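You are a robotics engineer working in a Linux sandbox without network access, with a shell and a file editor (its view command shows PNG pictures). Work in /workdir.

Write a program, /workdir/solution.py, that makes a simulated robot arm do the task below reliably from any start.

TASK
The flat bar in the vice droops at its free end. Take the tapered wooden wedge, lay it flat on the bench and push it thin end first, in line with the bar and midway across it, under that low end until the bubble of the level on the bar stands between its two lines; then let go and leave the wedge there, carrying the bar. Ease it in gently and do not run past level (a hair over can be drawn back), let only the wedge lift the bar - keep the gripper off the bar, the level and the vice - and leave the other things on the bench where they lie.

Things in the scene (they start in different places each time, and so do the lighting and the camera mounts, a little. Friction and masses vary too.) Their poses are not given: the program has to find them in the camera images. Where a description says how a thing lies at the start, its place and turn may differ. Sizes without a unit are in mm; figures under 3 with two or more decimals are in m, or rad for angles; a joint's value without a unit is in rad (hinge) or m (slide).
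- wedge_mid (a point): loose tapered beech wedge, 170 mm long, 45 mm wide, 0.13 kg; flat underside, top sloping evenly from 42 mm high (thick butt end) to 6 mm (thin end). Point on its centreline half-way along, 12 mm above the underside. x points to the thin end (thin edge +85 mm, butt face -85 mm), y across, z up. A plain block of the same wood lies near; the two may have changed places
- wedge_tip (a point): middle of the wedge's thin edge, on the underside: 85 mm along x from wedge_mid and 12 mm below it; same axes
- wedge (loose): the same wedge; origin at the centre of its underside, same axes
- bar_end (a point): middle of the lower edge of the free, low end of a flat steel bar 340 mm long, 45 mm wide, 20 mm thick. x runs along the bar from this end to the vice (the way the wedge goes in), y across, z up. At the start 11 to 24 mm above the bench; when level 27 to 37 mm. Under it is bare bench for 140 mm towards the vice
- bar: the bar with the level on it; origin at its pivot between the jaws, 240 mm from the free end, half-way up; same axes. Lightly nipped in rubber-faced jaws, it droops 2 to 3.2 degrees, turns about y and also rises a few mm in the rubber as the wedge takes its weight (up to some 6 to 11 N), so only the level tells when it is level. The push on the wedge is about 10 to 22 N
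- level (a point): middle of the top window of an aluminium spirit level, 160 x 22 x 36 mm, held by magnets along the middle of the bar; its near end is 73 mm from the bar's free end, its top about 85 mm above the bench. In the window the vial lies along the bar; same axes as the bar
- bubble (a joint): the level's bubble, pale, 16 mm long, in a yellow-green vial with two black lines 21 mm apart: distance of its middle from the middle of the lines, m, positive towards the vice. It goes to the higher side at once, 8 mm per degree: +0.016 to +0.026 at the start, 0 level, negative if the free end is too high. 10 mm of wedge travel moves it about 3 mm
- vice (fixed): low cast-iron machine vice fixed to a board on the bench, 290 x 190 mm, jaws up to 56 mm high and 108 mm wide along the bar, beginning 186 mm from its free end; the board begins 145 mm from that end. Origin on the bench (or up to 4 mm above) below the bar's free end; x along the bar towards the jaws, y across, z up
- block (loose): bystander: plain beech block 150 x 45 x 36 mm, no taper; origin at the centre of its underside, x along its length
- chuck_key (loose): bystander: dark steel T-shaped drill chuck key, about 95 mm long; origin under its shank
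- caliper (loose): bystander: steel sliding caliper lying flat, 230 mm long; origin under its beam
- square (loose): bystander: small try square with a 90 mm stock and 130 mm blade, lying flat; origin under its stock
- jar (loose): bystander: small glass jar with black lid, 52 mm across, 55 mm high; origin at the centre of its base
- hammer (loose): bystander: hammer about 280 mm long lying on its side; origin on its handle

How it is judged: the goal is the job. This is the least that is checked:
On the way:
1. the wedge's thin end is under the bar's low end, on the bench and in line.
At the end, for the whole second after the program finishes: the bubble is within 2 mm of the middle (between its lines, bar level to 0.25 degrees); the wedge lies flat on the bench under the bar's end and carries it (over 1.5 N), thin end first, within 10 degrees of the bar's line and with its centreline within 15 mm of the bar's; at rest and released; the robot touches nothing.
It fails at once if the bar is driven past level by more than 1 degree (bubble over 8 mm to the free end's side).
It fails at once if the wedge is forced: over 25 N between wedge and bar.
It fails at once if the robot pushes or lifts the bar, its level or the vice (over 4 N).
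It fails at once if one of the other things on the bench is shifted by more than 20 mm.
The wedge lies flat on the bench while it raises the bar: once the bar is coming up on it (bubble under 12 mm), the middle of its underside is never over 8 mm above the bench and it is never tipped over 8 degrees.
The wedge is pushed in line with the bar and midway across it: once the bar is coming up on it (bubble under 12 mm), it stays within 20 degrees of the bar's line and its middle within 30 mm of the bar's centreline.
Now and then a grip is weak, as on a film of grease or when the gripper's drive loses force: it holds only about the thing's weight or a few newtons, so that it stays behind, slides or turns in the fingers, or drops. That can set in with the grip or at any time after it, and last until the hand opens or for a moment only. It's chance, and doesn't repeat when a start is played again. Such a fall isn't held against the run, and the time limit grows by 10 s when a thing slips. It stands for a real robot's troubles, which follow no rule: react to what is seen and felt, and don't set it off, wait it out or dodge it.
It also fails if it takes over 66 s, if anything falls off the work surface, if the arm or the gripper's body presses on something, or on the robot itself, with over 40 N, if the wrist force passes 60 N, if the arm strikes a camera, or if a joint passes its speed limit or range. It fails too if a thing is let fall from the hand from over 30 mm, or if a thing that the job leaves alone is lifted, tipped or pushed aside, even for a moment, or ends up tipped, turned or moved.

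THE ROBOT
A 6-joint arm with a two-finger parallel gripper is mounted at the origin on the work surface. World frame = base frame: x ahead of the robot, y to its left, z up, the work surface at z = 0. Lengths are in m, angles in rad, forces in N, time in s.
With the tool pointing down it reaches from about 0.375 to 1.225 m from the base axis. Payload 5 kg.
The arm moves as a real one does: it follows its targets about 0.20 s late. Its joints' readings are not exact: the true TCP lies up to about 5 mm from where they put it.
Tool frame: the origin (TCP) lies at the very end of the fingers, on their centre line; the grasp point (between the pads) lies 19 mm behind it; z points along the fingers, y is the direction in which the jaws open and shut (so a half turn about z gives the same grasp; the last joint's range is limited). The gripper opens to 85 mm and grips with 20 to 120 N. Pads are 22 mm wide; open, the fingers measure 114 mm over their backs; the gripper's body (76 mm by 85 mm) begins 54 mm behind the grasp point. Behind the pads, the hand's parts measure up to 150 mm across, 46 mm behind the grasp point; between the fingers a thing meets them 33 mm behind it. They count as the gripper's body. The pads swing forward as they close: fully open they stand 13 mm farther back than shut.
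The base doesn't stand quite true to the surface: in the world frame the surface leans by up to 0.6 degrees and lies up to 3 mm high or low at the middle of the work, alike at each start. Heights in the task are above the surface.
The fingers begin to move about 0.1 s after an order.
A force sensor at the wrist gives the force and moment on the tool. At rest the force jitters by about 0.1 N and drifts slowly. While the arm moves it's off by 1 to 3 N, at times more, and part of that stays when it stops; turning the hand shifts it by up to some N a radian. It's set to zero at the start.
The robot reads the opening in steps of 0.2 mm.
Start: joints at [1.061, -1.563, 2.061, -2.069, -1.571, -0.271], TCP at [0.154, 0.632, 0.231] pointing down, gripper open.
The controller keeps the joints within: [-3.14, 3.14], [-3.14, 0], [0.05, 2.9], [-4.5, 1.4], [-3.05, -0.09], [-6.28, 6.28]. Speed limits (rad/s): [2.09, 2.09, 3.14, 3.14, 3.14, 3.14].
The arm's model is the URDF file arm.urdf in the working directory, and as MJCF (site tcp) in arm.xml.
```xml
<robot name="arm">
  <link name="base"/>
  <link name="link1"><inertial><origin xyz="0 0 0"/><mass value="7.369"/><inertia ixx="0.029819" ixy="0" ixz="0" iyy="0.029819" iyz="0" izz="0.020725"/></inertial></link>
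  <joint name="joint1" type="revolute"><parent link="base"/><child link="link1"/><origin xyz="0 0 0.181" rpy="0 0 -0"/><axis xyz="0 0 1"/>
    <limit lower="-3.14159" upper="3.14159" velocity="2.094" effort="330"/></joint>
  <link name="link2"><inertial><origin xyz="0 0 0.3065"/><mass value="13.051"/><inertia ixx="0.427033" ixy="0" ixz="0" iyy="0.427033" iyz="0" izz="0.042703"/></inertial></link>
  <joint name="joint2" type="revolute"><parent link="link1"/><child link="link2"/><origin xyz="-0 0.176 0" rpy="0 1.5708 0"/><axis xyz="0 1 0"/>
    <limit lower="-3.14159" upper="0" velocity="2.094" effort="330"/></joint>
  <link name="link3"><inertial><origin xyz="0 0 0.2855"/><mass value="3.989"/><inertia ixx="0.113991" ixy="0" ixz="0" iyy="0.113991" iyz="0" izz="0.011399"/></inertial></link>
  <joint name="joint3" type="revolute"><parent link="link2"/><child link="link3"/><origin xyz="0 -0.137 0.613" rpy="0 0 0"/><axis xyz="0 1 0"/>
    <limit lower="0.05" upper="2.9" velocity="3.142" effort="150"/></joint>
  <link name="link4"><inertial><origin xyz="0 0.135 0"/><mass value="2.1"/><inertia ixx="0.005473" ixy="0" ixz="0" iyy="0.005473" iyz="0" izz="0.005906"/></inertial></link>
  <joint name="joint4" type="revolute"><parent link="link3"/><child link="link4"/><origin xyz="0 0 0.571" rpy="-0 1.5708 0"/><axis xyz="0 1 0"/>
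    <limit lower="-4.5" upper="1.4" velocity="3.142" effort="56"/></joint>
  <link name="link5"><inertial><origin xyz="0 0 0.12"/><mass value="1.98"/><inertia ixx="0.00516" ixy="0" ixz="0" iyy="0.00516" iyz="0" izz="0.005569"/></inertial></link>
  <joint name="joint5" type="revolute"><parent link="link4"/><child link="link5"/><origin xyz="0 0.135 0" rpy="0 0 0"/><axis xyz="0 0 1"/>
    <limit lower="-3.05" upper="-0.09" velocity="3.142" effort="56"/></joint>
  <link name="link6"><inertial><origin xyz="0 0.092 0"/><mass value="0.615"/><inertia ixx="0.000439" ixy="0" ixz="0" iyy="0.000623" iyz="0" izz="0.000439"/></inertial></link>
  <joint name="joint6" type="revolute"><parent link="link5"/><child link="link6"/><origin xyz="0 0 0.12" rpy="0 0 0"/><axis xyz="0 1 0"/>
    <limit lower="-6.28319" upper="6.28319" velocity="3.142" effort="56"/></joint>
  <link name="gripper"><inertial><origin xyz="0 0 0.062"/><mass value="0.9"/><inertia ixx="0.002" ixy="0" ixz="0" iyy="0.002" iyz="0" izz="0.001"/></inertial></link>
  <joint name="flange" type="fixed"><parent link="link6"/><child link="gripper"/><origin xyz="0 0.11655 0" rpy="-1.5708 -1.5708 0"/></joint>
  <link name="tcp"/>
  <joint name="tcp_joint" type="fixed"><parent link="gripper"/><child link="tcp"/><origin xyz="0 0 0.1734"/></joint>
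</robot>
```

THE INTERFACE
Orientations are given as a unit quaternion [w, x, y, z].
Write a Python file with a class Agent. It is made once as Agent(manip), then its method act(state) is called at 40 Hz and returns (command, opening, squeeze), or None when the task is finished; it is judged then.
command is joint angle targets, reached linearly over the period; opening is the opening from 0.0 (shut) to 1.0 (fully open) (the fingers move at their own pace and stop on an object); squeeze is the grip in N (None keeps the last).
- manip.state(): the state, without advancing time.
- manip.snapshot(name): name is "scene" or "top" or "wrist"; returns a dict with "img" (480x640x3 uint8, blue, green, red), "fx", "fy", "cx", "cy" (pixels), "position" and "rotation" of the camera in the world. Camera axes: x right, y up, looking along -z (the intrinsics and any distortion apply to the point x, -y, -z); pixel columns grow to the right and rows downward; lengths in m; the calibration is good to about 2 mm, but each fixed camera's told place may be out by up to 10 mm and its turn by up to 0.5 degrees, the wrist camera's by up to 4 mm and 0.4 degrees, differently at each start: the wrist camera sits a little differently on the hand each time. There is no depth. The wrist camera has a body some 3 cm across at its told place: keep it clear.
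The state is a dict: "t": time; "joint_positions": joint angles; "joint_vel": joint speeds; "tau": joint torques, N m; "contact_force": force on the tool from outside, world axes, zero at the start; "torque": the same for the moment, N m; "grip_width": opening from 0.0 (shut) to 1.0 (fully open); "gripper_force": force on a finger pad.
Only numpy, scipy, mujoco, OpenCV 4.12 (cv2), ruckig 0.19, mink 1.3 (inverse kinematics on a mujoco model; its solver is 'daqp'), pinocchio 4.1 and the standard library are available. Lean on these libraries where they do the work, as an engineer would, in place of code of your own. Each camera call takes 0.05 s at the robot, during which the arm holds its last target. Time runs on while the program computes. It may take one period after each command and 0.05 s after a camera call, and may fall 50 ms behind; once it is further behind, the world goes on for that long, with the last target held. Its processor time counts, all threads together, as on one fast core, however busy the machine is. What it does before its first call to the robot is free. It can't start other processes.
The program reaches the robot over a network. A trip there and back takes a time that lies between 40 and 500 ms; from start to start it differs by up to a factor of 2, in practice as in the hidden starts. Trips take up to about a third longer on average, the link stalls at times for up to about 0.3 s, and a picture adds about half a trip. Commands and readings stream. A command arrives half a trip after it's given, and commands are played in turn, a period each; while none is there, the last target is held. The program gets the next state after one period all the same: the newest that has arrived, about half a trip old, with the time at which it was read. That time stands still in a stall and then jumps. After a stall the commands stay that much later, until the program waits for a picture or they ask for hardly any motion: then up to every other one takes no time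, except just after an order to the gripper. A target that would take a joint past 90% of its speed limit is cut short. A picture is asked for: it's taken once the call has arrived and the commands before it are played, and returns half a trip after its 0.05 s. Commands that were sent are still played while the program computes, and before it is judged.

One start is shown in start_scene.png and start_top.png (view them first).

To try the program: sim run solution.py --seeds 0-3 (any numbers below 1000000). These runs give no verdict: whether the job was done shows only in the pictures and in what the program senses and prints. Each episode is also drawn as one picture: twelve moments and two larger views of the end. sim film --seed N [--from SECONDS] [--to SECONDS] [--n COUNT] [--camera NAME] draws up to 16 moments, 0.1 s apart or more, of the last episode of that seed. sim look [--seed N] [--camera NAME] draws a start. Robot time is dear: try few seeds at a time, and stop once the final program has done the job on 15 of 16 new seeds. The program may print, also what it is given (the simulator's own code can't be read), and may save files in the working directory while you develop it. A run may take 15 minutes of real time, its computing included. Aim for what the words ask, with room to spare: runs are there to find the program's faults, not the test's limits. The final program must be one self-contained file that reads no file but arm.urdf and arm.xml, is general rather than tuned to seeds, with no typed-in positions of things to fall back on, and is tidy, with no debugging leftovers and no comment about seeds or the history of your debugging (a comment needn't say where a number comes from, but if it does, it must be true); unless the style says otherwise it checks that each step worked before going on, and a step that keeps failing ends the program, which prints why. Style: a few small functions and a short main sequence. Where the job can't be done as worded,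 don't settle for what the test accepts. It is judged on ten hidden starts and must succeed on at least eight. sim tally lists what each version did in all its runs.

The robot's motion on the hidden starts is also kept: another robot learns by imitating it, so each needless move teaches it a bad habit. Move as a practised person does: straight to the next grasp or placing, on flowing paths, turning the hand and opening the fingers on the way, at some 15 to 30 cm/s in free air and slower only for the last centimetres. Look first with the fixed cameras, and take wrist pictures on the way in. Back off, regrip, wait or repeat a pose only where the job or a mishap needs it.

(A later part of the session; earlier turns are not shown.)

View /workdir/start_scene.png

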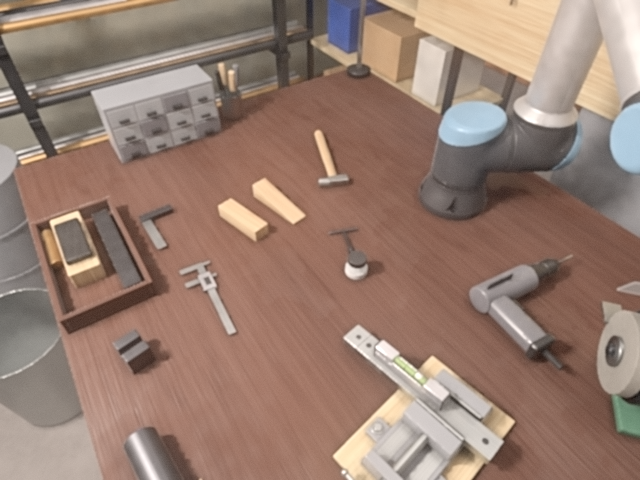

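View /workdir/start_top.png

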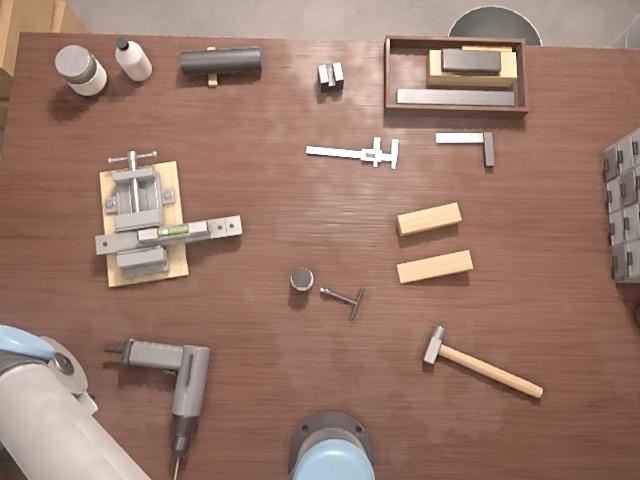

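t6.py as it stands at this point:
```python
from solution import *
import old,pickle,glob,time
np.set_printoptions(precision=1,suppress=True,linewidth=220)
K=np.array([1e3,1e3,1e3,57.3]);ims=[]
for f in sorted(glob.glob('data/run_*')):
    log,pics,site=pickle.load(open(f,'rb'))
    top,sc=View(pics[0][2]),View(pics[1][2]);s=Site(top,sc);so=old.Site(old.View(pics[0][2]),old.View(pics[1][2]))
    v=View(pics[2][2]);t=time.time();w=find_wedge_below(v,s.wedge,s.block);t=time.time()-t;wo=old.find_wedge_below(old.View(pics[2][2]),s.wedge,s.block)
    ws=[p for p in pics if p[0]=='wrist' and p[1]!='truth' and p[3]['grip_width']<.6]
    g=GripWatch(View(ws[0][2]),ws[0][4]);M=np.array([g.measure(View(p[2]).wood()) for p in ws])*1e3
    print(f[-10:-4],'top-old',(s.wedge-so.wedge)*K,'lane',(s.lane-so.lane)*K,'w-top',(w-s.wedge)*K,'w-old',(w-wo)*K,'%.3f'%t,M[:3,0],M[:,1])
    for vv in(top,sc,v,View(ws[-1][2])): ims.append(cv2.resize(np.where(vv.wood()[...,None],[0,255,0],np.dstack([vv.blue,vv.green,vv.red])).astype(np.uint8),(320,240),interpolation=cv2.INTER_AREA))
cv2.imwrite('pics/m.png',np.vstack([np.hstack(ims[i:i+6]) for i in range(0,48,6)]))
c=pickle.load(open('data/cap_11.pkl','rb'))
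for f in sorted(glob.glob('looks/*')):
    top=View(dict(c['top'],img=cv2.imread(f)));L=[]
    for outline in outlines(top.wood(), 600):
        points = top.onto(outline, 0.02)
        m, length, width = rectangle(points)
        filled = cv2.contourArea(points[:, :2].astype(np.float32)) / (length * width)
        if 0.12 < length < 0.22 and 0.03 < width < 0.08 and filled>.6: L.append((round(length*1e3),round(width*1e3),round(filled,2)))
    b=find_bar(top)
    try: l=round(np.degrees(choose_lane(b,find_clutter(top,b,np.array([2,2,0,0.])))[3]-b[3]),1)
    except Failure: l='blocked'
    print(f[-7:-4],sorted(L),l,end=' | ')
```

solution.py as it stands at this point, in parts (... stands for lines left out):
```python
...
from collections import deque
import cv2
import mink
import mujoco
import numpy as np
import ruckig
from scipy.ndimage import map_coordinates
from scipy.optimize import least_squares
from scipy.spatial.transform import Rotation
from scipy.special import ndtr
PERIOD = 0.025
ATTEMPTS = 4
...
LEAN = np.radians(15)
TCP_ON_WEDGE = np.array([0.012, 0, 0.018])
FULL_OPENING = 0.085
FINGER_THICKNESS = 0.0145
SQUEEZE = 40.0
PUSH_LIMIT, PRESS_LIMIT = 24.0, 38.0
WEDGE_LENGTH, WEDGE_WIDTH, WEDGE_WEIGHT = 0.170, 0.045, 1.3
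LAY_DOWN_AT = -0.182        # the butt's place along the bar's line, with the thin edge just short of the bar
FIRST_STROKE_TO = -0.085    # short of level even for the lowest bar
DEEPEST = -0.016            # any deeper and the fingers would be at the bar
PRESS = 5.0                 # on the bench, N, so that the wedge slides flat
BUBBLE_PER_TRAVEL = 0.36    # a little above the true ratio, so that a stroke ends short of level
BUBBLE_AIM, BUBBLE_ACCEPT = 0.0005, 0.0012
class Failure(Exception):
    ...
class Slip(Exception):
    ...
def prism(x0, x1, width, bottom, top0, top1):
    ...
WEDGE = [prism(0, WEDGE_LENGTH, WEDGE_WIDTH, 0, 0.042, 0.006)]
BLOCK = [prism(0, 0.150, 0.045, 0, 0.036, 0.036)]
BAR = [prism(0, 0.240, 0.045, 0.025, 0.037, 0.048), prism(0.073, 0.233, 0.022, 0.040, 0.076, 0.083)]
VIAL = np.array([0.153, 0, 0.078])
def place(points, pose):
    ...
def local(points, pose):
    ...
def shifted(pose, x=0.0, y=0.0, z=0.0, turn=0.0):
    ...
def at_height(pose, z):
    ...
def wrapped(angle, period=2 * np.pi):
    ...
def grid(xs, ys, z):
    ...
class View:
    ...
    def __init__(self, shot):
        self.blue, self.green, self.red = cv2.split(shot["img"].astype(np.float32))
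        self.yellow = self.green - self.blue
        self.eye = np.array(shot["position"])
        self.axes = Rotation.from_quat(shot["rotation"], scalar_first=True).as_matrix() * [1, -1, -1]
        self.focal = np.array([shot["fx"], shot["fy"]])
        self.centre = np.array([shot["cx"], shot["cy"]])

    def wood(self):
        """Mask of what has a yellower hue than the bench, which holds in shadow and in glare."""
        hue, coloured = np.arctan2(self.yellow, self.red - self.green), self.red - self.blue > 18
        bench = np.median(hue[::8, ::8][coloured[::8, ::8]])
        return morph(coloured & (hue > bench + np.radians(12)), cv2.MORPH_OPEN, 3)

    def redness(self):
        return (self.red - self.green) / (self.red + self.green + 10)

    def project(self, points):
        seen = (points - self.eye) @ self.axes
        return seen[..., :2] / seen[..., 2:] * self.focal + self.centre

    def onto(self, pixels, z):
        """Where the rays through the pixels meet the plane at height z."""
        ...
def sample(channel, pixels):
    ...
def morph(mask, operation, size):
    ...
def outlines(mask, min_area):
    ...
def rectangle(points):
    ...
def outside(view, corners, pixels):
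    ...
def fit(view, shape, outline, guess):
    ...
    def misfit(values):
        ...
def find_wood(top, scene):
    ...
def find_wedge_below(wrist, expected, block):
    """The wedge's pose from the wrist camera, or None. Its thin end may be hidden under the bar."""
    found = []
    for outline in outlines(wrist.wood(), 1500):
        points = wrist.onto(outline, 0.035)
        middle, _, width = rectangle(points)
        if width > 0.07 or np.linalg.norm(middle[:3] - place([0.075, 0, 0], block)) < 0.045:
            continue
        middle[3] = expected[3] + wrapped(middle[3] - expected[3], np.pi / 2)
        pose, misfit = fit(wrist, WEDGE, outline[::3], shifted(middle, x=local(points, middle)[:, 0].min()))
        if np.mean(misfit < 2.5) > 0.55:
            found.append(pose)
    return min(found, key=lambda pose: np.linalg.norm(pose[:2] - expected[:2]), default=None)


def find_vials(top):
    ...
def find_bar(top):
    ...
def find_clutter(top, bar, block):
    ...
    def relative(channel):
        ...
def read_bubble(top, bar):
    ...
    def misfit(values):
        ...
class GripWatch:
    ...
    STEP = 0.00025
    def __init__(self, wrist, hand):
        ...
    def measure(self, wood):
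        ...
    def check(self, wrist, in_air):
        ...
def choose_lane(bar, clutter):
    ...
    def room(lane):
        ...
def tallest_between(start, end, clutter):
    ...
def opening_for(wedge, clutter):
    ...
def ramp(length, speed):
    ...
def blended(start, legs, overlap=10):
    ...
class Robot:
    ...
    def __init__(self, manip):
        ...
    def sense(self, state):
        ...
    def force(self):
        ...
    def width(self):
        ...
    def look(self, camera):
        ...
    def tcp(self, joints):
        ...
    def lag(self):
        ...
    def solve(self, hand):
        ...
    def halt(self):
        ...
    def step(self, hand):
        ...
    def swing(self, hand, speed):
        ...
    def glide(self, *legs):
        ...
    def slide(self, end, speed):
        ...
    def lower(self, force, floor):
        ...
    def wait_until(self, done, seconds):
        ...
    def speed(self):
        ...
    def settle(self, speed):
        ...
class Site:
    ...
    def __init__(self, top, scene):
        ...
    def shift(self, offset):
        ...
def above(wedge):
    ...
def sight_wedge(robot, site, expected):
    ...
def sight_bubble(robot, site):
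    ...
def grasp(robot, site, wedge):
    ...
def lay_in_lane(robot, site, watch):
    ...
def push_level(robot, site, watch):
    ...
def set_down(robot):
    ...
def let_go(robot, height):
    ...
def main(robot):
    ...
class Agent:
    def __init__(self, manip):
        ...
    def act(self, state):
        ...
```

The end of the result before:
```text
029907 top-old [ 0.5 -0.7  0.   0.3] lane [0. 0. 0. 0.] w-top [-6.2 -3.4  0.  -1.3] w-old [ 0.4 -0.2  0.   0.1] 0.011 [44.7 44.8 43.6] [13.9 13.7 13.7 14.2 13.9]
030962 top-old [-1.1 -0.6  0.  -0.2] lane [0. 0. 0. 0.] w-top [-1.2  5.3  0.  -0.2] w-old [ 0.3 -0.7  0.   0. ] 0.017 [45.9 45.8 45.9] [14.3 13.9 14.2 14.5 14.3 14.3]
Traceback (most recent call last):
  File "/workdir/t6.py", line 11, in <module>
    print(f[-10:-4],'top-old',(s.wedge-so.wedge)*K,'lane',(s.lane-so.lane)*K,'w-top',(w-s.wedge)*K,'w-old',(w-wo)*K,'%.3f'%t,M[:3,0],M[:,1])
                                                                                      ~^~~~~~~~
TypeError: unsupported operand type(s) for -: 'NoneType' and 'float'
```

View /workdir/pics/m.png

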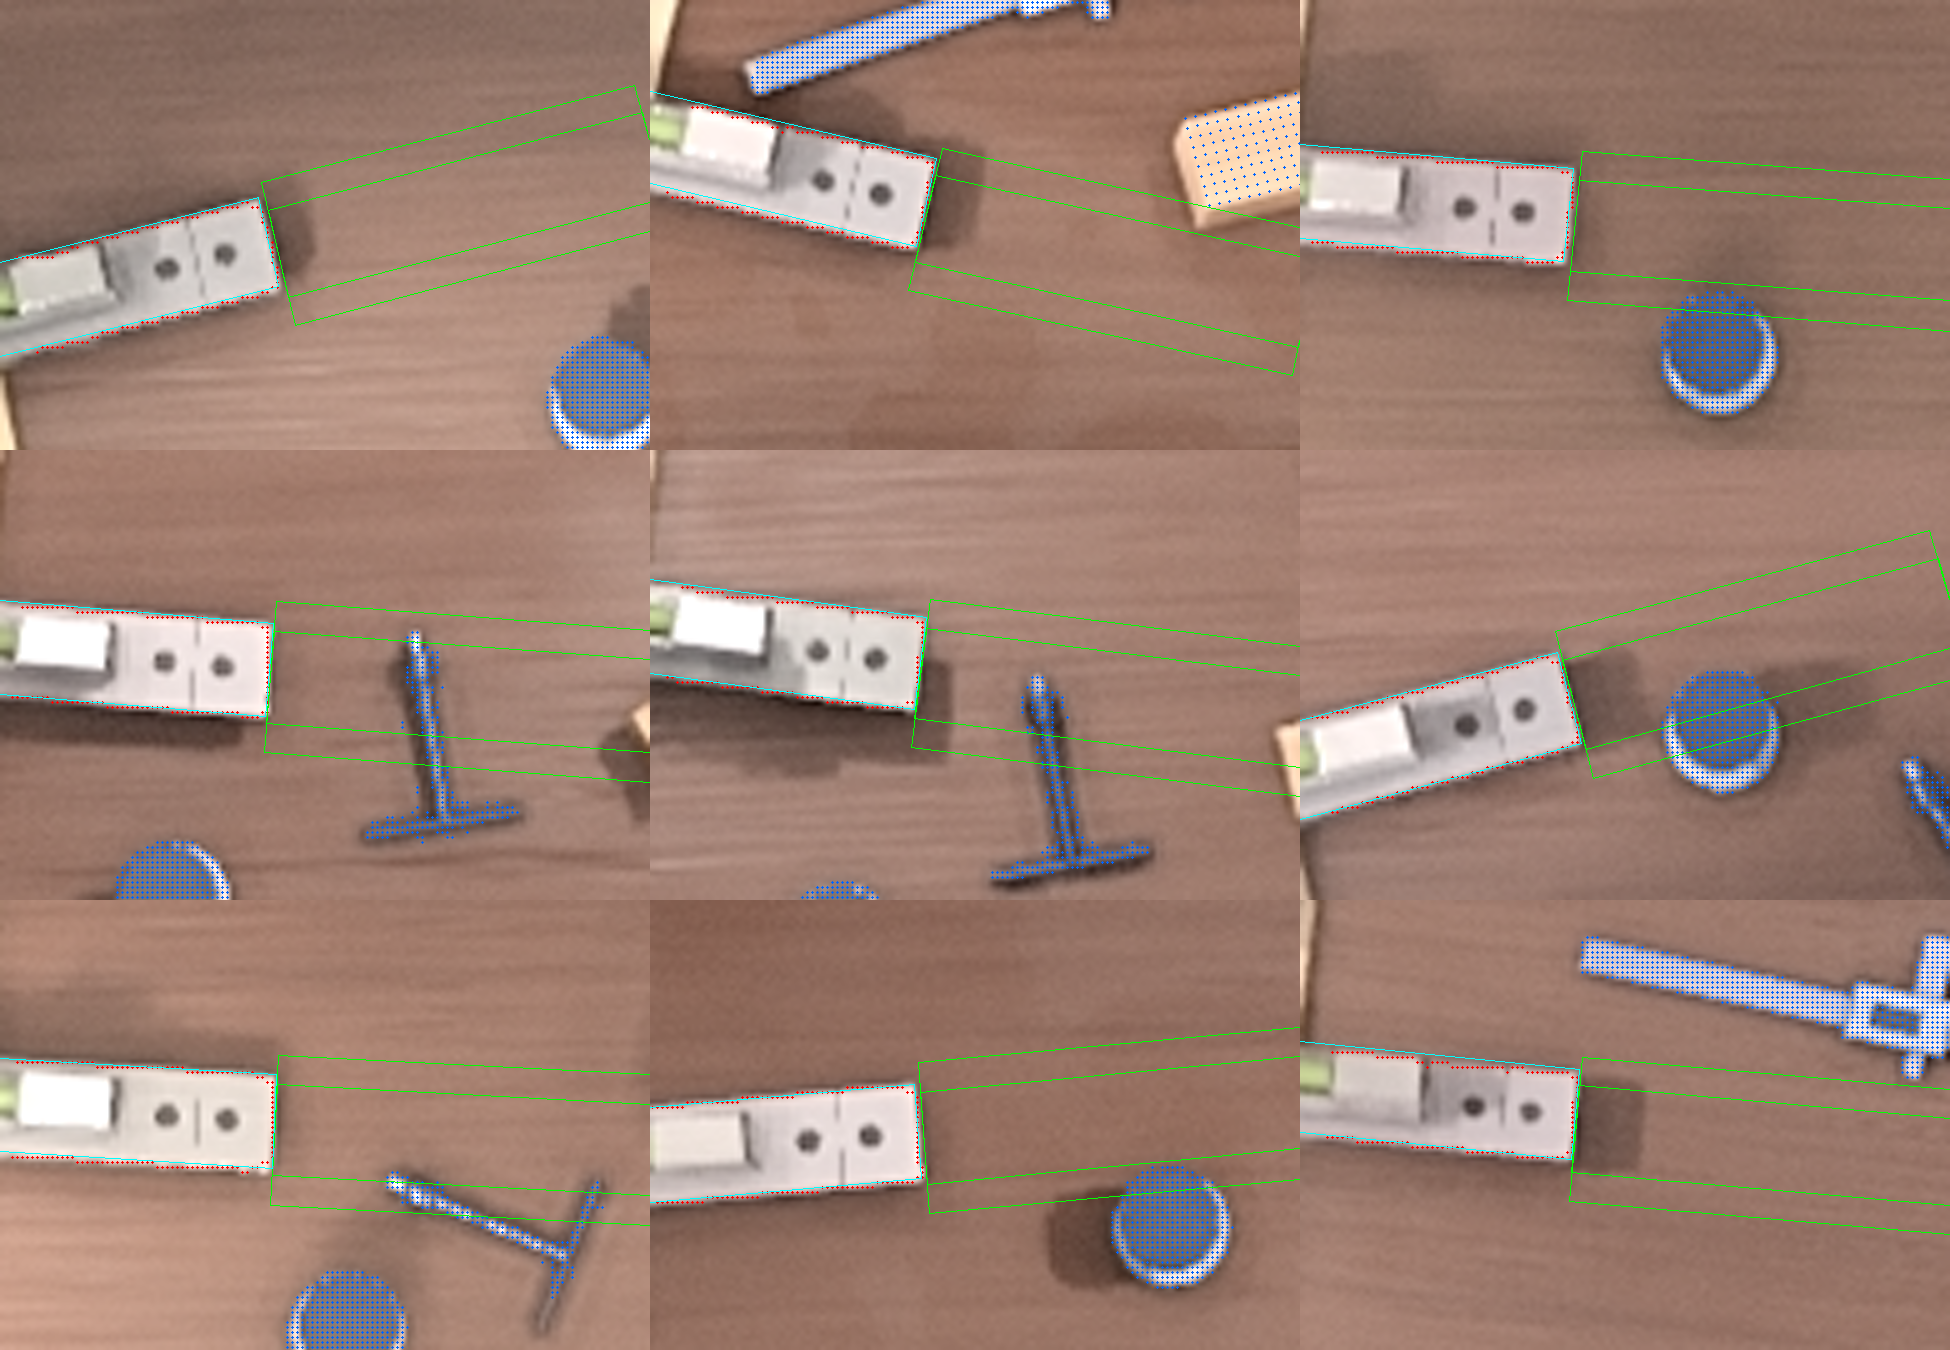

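```bash
cd /workdir; sed -i 's/^    ws=/    if w is None: w=np.full(4,np.nan)\n    ws=/' t6.py; python t6.py
```

View /workdir/pics/m.png

```text
029907 top-old [ 0.5 -0.7  0.   0.3] lane [0. 0. 0. 0.] w-top [-6.2 -3.4  0.  -1.3] w-old [ 0.4 -0.2  0.   0.1] 0.009 [44.7 44.8 43.6] [13.9 13.7 13.7 14.2 13.9]
030962 top-old [-1.1 -0.6  0.  -0.2] lane [0. 0. 0. 0.] w-top [-1.2  5.3  0.  -0.2] w-old [ 0.3 -0.7  0.   0. ] 0.015 [45.9 45.8 45.9] [14.3 13.9 14.2 14.5 14.3 14.3]
031462 top-old [-0.2 -0.1  0.  -0.3] lane [0. 0. 0. 0.] w-top [nan nan nan nan] w-old [nan nan nan nan] 0.010 [45.7 46.7 45.8] [13.4 13.7 14.  14. ]
033018 top-old [-0.7 -0.6  0.   0. ] lane [0. 0. 0. 0.] w-top [-10.4  -3.2   0.   -0.6] w-old [ 0.2 -0.3  0.   0. ] 0.007 [45.3 45.3 45.9] [13.9 13.9 14.2 14.2 14.5]
204863 top-old [-0.1 -0.7  0.  -0. ] lane [0. 0. 0. 0.] w-top [ 4.8  0.6  0.  -0.3] w-old [ 0.3 -0.4  0.   0.2] 0.019 [45.2 45.2 44.4] [13.9 13.8 13.8 13.9 13.9]
205135 top-old [-0.4  0.1  0.  -0.6] lane [0. 0. 0. 0.] w-top [10.1 -2.3  0.   0.8] w-old [-0.7  1.7  0.  -0.1] 0.009 [45.2 44.7 44.4] [11.5 11.  11.  11.  11.1 11.3]
205154 top-old [-2.1  0.2  0.  -0.6] lane [0. 0. 0. 0.] w-top [-2.5 -1.8  0.  -1.2] w-old [-0.5 -0.7  0.  -0.4] 0.010 [45.9 45.9 35.6] [13.4 13.4 13.7 13.7 13.7]
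205837 top-old [ 1.6 -0.2  0.   0.6] lane [0. 0. 0. 0.] w-top [ 0.4  0.9  0.  -1.3] w-old [ 0.5 -0.3  0.   0. ] 0.009 [46.2 46.1 46.6] [14.2 13.7 13.8 14.1 14.1 14.2]
232723 top-old [ 1.  -0.7  0.   0.1] lane [0. 0. 0. 0.] w-top [-7.3 -2.5  0.  -0.3] w-old [0.9 0.8 0.  0.3] 0.008 [45.9 45.3 45.9] [15.3 14.9 15.5 16.  15.8 15.8]
234409 top-old [ 0.6  0.3  0.  -0.1] lane [0. 0. 0. 0.] w-top [-2.1  4.1  0.  -0.5] w-old [ 0.3  0.3  0.  -0. ] 0.016 [45.6 45.3 45. ] [12.9 12.9 12.9 13.1 13.2 13.2 12.9]
236057 top-old [-0.5 -0.4  0.  -0.3] lane [0. 0. 0. 0.] w-top [12.7 -3.7  0.  -0.3] w-old [ 0.4  0.9  0.  -0.1] 0.018 [44.6 44.6 44.4] [11.8 11.5 11.8 11.8 12.1 12.1]
242275 top-old [-0.9  0.2  0.  -0.6] lane [0. 0. 0. 0.] w-top [ 0.  -4.2  0.   0.1] w-old [-0.3 -0.2  0.   0. ] 0.012 [45.3 42.5 45.4] [13.4 10.8 12.9 12.6 12.8 12.9 12.9 12.9]
100 [(160, 56, 0.9), (184, 55, 0.87)] 0.0 | 101 [(165, 54, 0.94), (191, 57, 0.88)] 0.0 | 102 [(155, 49, 0.91), (181, 48, 0.89)] blocked | 103 [(164, 53, 0.91), (190, 58, 0.88)] 0.0 | 104 [(165, 57, 0.9), (185, 52, 0.92)] 0.0 | 105 [(155, 52, 0.87), (183, 50, 0.86)] 0.0 | 106 [(155, 47, 0.9), (177, 49, 0.87)] 0.0 | 107 [(157, 59, 0.92), (184, 54, 0.91)] 0.0 | 108 [(156, 41, 0.65), (164, 59, 0.9), (187, 55, 0.91)] 0.0 | 109 [(163, 56, 0.92), (187, 59, 0.88)] 2.1 | 110 [(158, 56, 0.88), (182, 50, 0.88)] 0.0 | 111 [(154, 51, 0.88), (179, 52, 0.89)] 0.0 | 112 [(147, 42, 0.73), (191, 78, 0.65)] 0.0 | 113 [(159, 58, 0.93), (181, 60, 0.86)] 0.0 | 114 [(167, 53, 0.91), (191, 54, 0.89)] 0.0 | 115 [(161, 58, 0.91), (185, 53, 0.89)] 0.0 | 116 [(165, 51, 0.93), (184, 52, 0.92)] 0.0 | 117 [(157, 51, 0.9), (180, 54, 0.87)] 0.0 | 118 [(167, 52, 0.91), (186, 51, 0.93)] 0.0 | 119 [(167, 56, 0.93), (193, 61, 0.88)] 0.0 | 120 [(159, 55, 0.92), (161, 40, 0.71), (187, 56, 0.89)] 0.0 | 121 [(135, 48, 0.8), (150, 46, 0.88), (157, 45, 0.68), (178, 47, 0.9)] 0.0 | 122 [(154, 42, 0.67), (154, 47, 0.88), (180, 47, 0.86)] 0.0 | 123 [(158, 54, 0.89), (182, 50, 0.91)]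 blocked | 124 [(167, 54, 0.92), (187, 56, 0.87)] 0.0 | 125 [(158, 48, 0.9), (181, 53, 0.86)] 0.0 | 126 [(157, 53, 0.92), (182, 56, 0.88)] 1.4 | 127 [(158, 54, 0.9), (184, 54, 0.9)] 0.0 | 128 [(157, 56, 0.96), (183, 54, 0.92)] 0.0 | 129 [(161, 59, 0.91), (188, 54, 0.92)] 0.0 | 130 [(155, 49, 0.89), (179, 50, 0.86)] 0.0 | 131 [(157, 54, 0.9), (185, 53, 0.9)] 0.7 | 132 [(162, 54, 0.91), (188, 55, 0.9)] 0.0 | 133 [(152, 40, 0.66), (158, 55, 0.92), (181, 55, 0.88)] 0.0 | 134 [(158, 53, 0.91), (180, 50, 0.87)] 0.0 | 135 [(156, 51, 0.88), (185, 51, 0.91)] blocked | 136 [(159, 55, 0.91), (185, 59, 0.84)] 6.3 | 137 [(157, 50, 0.9), (180, 55, 0.88)] 0.0 | 138 [(157, 57, 0.89), (184, 52, 0.91)] 0.0 | 139 [(155, 54, 0.9), (178, 48, 0.9)] 0.0 | 140 [(158, 51, 0.9), (182, 54, 0.86)] 0.0 | 141 [(157, 55, 0.92), (184, 55, 0.87)] 0.0 | 142 [(159, 48, 0.91), (184, 47, 0.92)] 0.0 | 143 [(160, 52, 0.9), (183, 44, 0.91)] 4.9 | 144 [(158, 54, 0.91), (185, 54, 0.89)] 0.0 | 145 [(164, 57, 0.91), (185, 61, 0.84)] 0.0 | 146 [(154, 47, 0.9), (178, 49, 0.9)] 0.0 | 147 [(158, 58, 0.9), (184, 53, 0.91), (185, 65, 0.6)] 0.0 |
```

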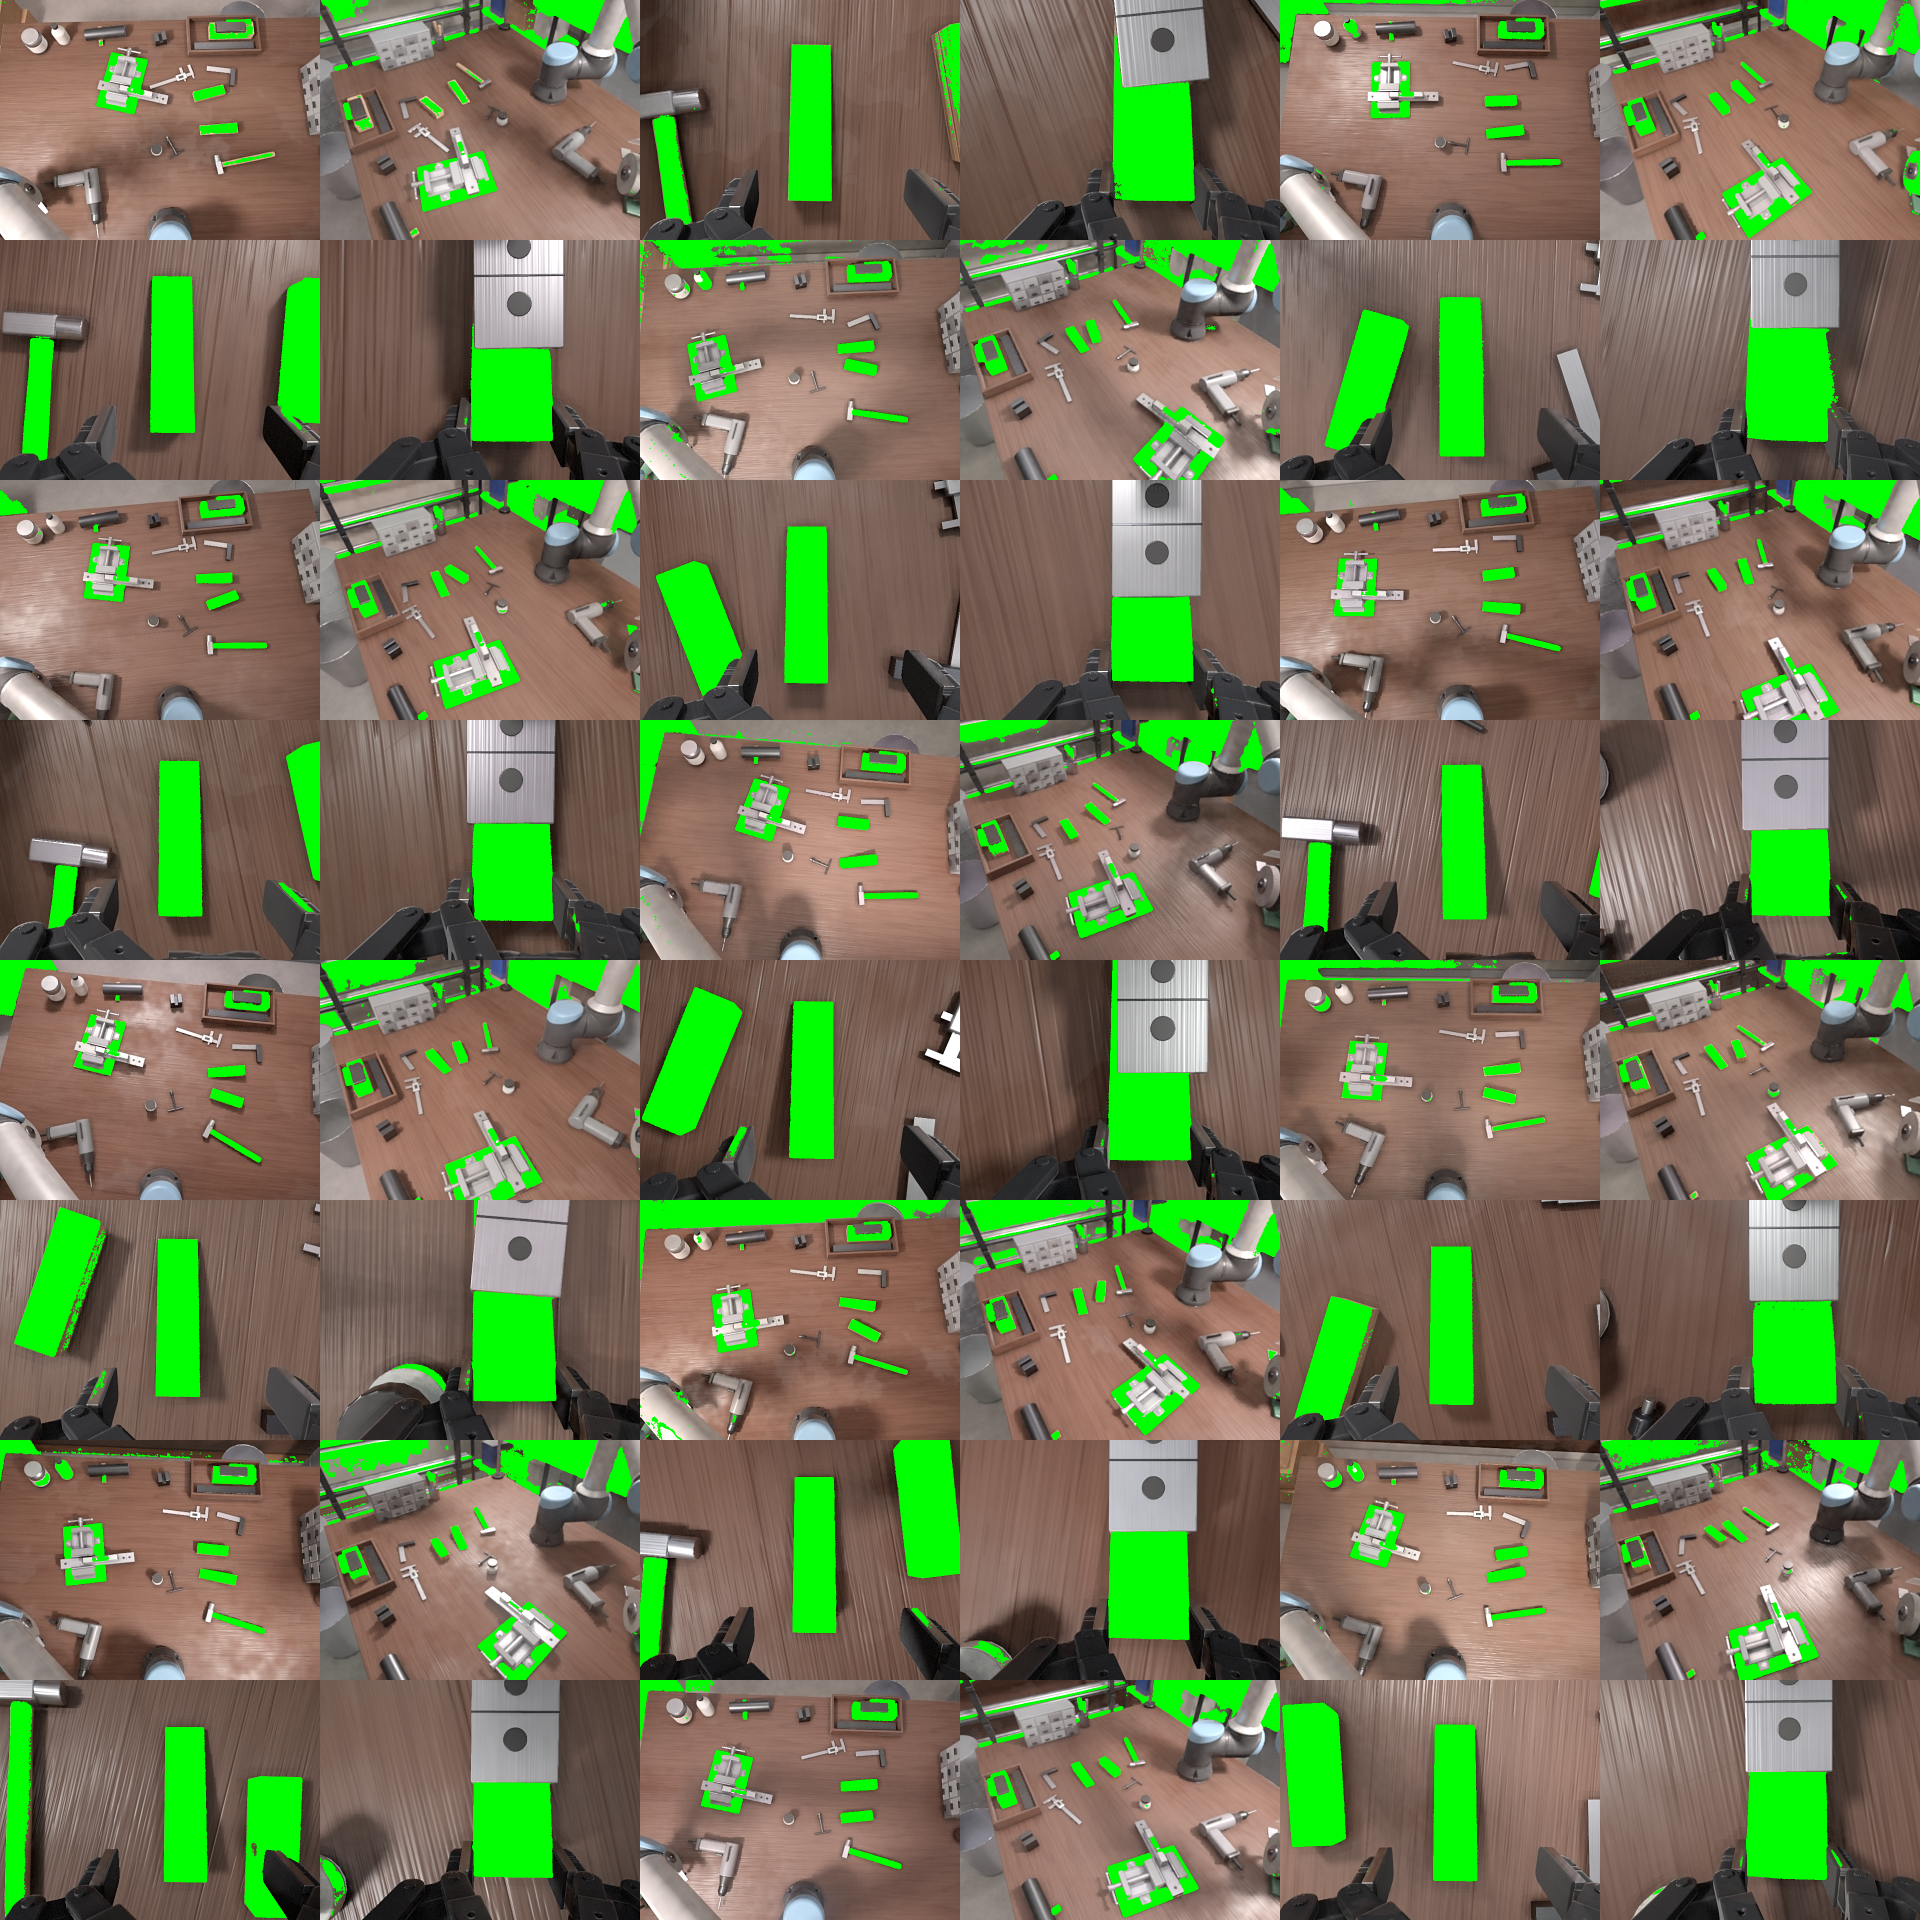

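```bash
cd /workdir; python - <<'E'
s=open('solution.py').read()
i=s.index("    def wood(self):");j=s.index("    def redness(self)")
s=s[:i]+'''    def wood(self):
        """Mask of the pale wood, lit or in shadow, with its edges about half-way to the bench's colour."""
        hue = np.arctan2(self.yellow, self.red - self.green)
        excess = self.yellow - np.median(self.yellow[::8, ::8])
        bench_hue = np.median(hue[::8, ::8][(self.red - self.blue)[::8, ::8] > 18])
        cut = np.maximum(6, 0.45 * cv2.dilate(excess, np.ones((7, 7), np.uint8)))
        mask = (excess > cut) & (hue > bench_hue + np.radians(5))
        return morph(morph(mask, cv2.MORPH_OPEN, 3), cv2.MORPH_CLOSE, 5)

'''+s[j:]
s=s.replace("np.mean(misfit < 2.5) > 0.55","np.mean(misfit < 4) > 0.55")
open('solution.py','w').write(s)
E
python t6.py; cat > t7.py <<'E'
from solution import *
import solution as S,pickle,glob
_f=S.fit
def f(*a):
    r=_f(*a);print('  ',np.percentile(r[1],[50,80,95]).round(1),round(np.mean(r[1]<4),2),end='');return r
for fn in sorted(glob.glob('data/run_*')):
    log,pics,site=pickle.load(open(fn,'rb'));S.fit=f
    find_wedge_below(View(pics[2][2]),site['wedge'],site['block']);print()
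log,pics=pickle.load(open(glob.glob('data/ex_*')[0],'rb'));p=[p for p in pics if p[1]=='up'][0]
print(find_wedge_below(View(p[2]),p[4],np.array([.64,-.29,0,1.78])),p[4])
E
python t7.py
```

View /workdir/pics/m.png

```text
029907 top-old [-1.4  0.4  0.  -1. ] lane [0. 0. 0. 0.] w-top [-4.5 -4.3  0.   0. ] w-old [ 0.1 -0.1  0.   0.1] 0.010 [45.3 45.   7.7] [13.7 13.7 13.7 13.9 13.9]
030962 top-old [ 0.1  0.1  0.  -0. ] lane [0. 0. 0. 0.] w-top [-2.6  5.2  0.  -0.3] w-old [ 0.1 -0.1  0.   0. ] 0.019 [45.3 45.3 45. ] [13.8 13.9 13.8 13.8 13.8 13.8]
031462 top-old [-0.2 -0.3  0.  -0. ] lane [0. 0. 0. 0.] w-top [  6.6 -18.2   0.   -0.3] w-old [ 0.1  0.5  0.  -0.1] 0.010 [45.9 46.2 10.4] [13.2 13.4 13.4 13.4]
033018 top-old [-0.6  0.3  0.  -0.1] lane [0. 0. 0. 0.] w-top [-10.5  -3.8   0.   -0.5] w-old [ 0.3 -0.   0.   0. ] 0.009 [45.  45.  17.4] [13.7 13.7 13.9 13.9 13.9]
204863 top-old [-0.8  0.2  0.  -0.4] lane [0. 0. 0. 0.] w-top [ 5.2  0.1  0.  -0.1] w-old [ 0.1 -0.1  0.   0.1] 0.012 [44.4 44.4  0. ] [13.4 13.4 13.4 13.4 13.5]
205135 top-old [-0.9 -0.1  0.  -0.3] lane [0. 0. 0. 0.] w-top [10.3 -2.2  0.   0.5] w-old [-1.1  1.6  0.  -0.1] 0.014 [44.7 44.1 44.1] [11.  11.  10.7 11.  11.  11. ]
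205154 top-old [-1.4  0.1  0.  -0.6] lane [0. 0. 0. 0.] w-top [-2.4 -1.3  0.  -0.7] w-old [ 0.3 -0.3  0.   0.1] 0.010 [45.3 45.5  4.8] [13.4 13.4 13.4 13.4 13.4]
205837 top-old [-1.5  0.7  0.  -0.5] lane [0. 0. 0. 0.] w-top [ 2.8  2.1  0.  -0.3] w-old [-0.2  1.8  0.  -0. ] 0.011 [46.2 46.2 46.2] [14.  14.  14.  14.2 14.1 14.1]
232723 top-old [-0.5  0.1  0.  -0.3] lane [0. 0. 0. 0.] w-top [-6.5 -4.9  0.  -0. ] w-old [ 0.2 -0.8  0.   0.2] 0.015 [46.2 45.6 45.9] [15.  15.  15.  15.3 15.3 15.3]
234409 top-old [-0.4 -0.   0.  -0.2] lane [0. 0. 0. 0.] w-top [-1.3  4.2  0.  -0.4] w-old [0. 0. 0. 0.] 0.011 [45.  45.  45.6] [12.9 13.2 13.2 13.1 13.2 13.2 13.2]
236057 top-old [-0.6 -0.   0.  -0.2] lane [0. 0. 0. 0.] w-top [12.4 -4.2  0.  -0.5] w-old [-0.1  0.8  0.  -0.1] 0.018 [44.5 44.4 44.4] [11.5 11.5 12.1 12.1 12.3 12.5]
242275 top-old [-0.2  0.2  0.  -0.3] lane [0. 0. 0. 0.] w-top [-0.4 -4.1  0.  -0.1] w-old [ 0.  -0.2  0.   0.1] 0.010 [44.7 41.6 44.7] [13.1 10.7 12.3 12.3 12.3 12.3 12.3 12.4]
100 [(155, 52, 0.91), (183, 52, 0.89)] 0.0 | 101 [(160, 53, 0.93), (190, 55, 0.88)] 0.0 | 102 [(151, 46, 0.93), (182, 50, 0.9)] blocked | 103 [(161, 51, 0.92), (188, 54, 0.9)] 0.0 | 104 [(160, 53, 0.91), (184, 51, 0.91)] 0.0 | 105 [(158, 59, 0.91), (187, 51, 0.91)] 0.0 | 106 [(156, 47, 0.93), (181, 55, 0.87)] 0.0 | 107 [(155, 57, 0.92), (183, 54, 0.88)] 0.0 | 108 [(161, 55, 0.91), (187, 52, 0.91)] 0.0 | 109 [(158, 53, 0.92), (184, 59, 0.85)] 2.1 | 110 [(156, 56, 0.91), (182, 51, 0.89)] 0.0 | 111 [(153, 51, 0.91), (181, 56, 0.86)] 0.0 | 112 [(158, 51, 0.92), (182, 49, 0.9)] 0.0 | 113 [(158, 58, 0.91), (180, 61, 0.84)] 0.0 | 114 [(160, 40, 0.62), (165, 50, 0.92), (190, 52, 0.9)] 0.0 | 115 [(160, 55, 0.92), (186, 52, 0.89)] 0.0 | 116 [(161, 39, 0.66), (169, 55, 0.91), (189, 61, 0.87)] 0.0 | 117 [(156, 50, 0.91), (182, 56, 0.85)] 0.0 | 118 [(166, 51, 0.91), (185, 50, 0.92)] 0.0 | 119 [(165, 52, 0.91), (192, 59, 0.87)] 0.0 | 120 [(156, 50, 0.92), (184, 54, 0.87)] 0.0 | 121 [(160, 56, 0.9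), (183, 52, 0.89)] 0.0 | 122 [(159, 52, 0.9), (186, 52, 0.88)] 0.0 | 123 [(159, 52, 0.91), (181, 49, 0.91)] blocked | 124 [(162, 50, 0.91), (186, 56, 0.88)] 0.0 | 125 [(160, 53, 0.91), (184, 58, 0.87)] 0.0 | 126 [(156, 51, 0.91), (182, 53, 0.89)] 1.4 | 127 [(158, 55, 0.91), (184, 56, 0.88)] 0.0 | 128 [(156, 57, 0.92), (181, 51, 0.9)] 0.0 | 129 [(157, 56, 0.92), (185, 51, 0.9)] 0.0 | 130 [(156, 49, 0.9), (181, 54, 0.85)] 0.0 | 131 [(159, 59, 0.91), (186, 54, 0.89)] 0.7 | 132 [(159, 51, 0.93), (185, 51, 0.89)] 0.0 | 133 [(156, 52, 0.92), (181, 55, 0.88)] 0.0 | 134 [(153, 53, 0.94), (181, 51, 0.9)] 0.0 | 135 [(158, 52, 0.91), (185, 55, 0.87)] blocked | 136 [(157, 52, 0.91), (183, 58, 0.84)] 6.3 | 137 [(156, 39, 0.62), (156, 49, 0.92), (181, 56, 0.87)] 0.0 | 138 [(155, 55, 0.91), (183, 50, 0.91)] 0.0 | 139 [(154, 55, 0.9), (181, 48, 0.91)] 0.0 | 140 [(159, 51, 0.91), (186, 56, 0.87)] 0.0 | 141 [(157, 54, 0.93), (186, 58, 0.86)] 0.0 | 142 [(164, 56, 0.92), (187, 52, 0.92)] 0.0 | 143 [(161, 58, 0.9), (189, 54, 0.88)] 4.9 | 144 [(160, 56, 0.9), (186, 59, 0.85)] 0.0 | 145 [(157, 52, 0.92), (186, 57, 0.85)] 0.0 | 146 [(158, 51, 0.92), (184, 56, 0.86)] 0.0 | 147 [(152, 54, 0.92), (181, 49, 0.92)] 0.0 |    [21.7 35.6 53.5] 0.07   [0.4 0.7 1.1] 1.0
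   [ 5.9 43.9 46.9] 0.48   [0.7 1.1 1.3] 1.0
   [0.9 1.4 2.1] 1.0
   [0.5 0.8 0.9] 1.0
   [15.1 33.2 39.8] 0.16   [0.3 0.5 0.6] 1.0
   [20.7 33.1 47.7] 0.11   [0.3 0.6 2.2] 1.0
   [0.7 1.2 2. ] 1.0
   [0.8 1.2 4.7] 0.9
   [1.1 1.6 3.3] 1.0
   [20.  42.  56.6] 0.09   [0.3 0.4 0.6] 1.0
   [0.4 0.7 1. ] 1.0   [22.1 46.3 60.2] 0.37
   [0.3 0.5 0.7] 1.0
   [ 1.9 10.6 28.2] 0.6   [ 0.8  1.3 26.7] 0.83[ 0.57343084 -0.08655399  0.          1.31072376] [ 0.57334484 -0.08507406  0.14054751  1.31575804]
```

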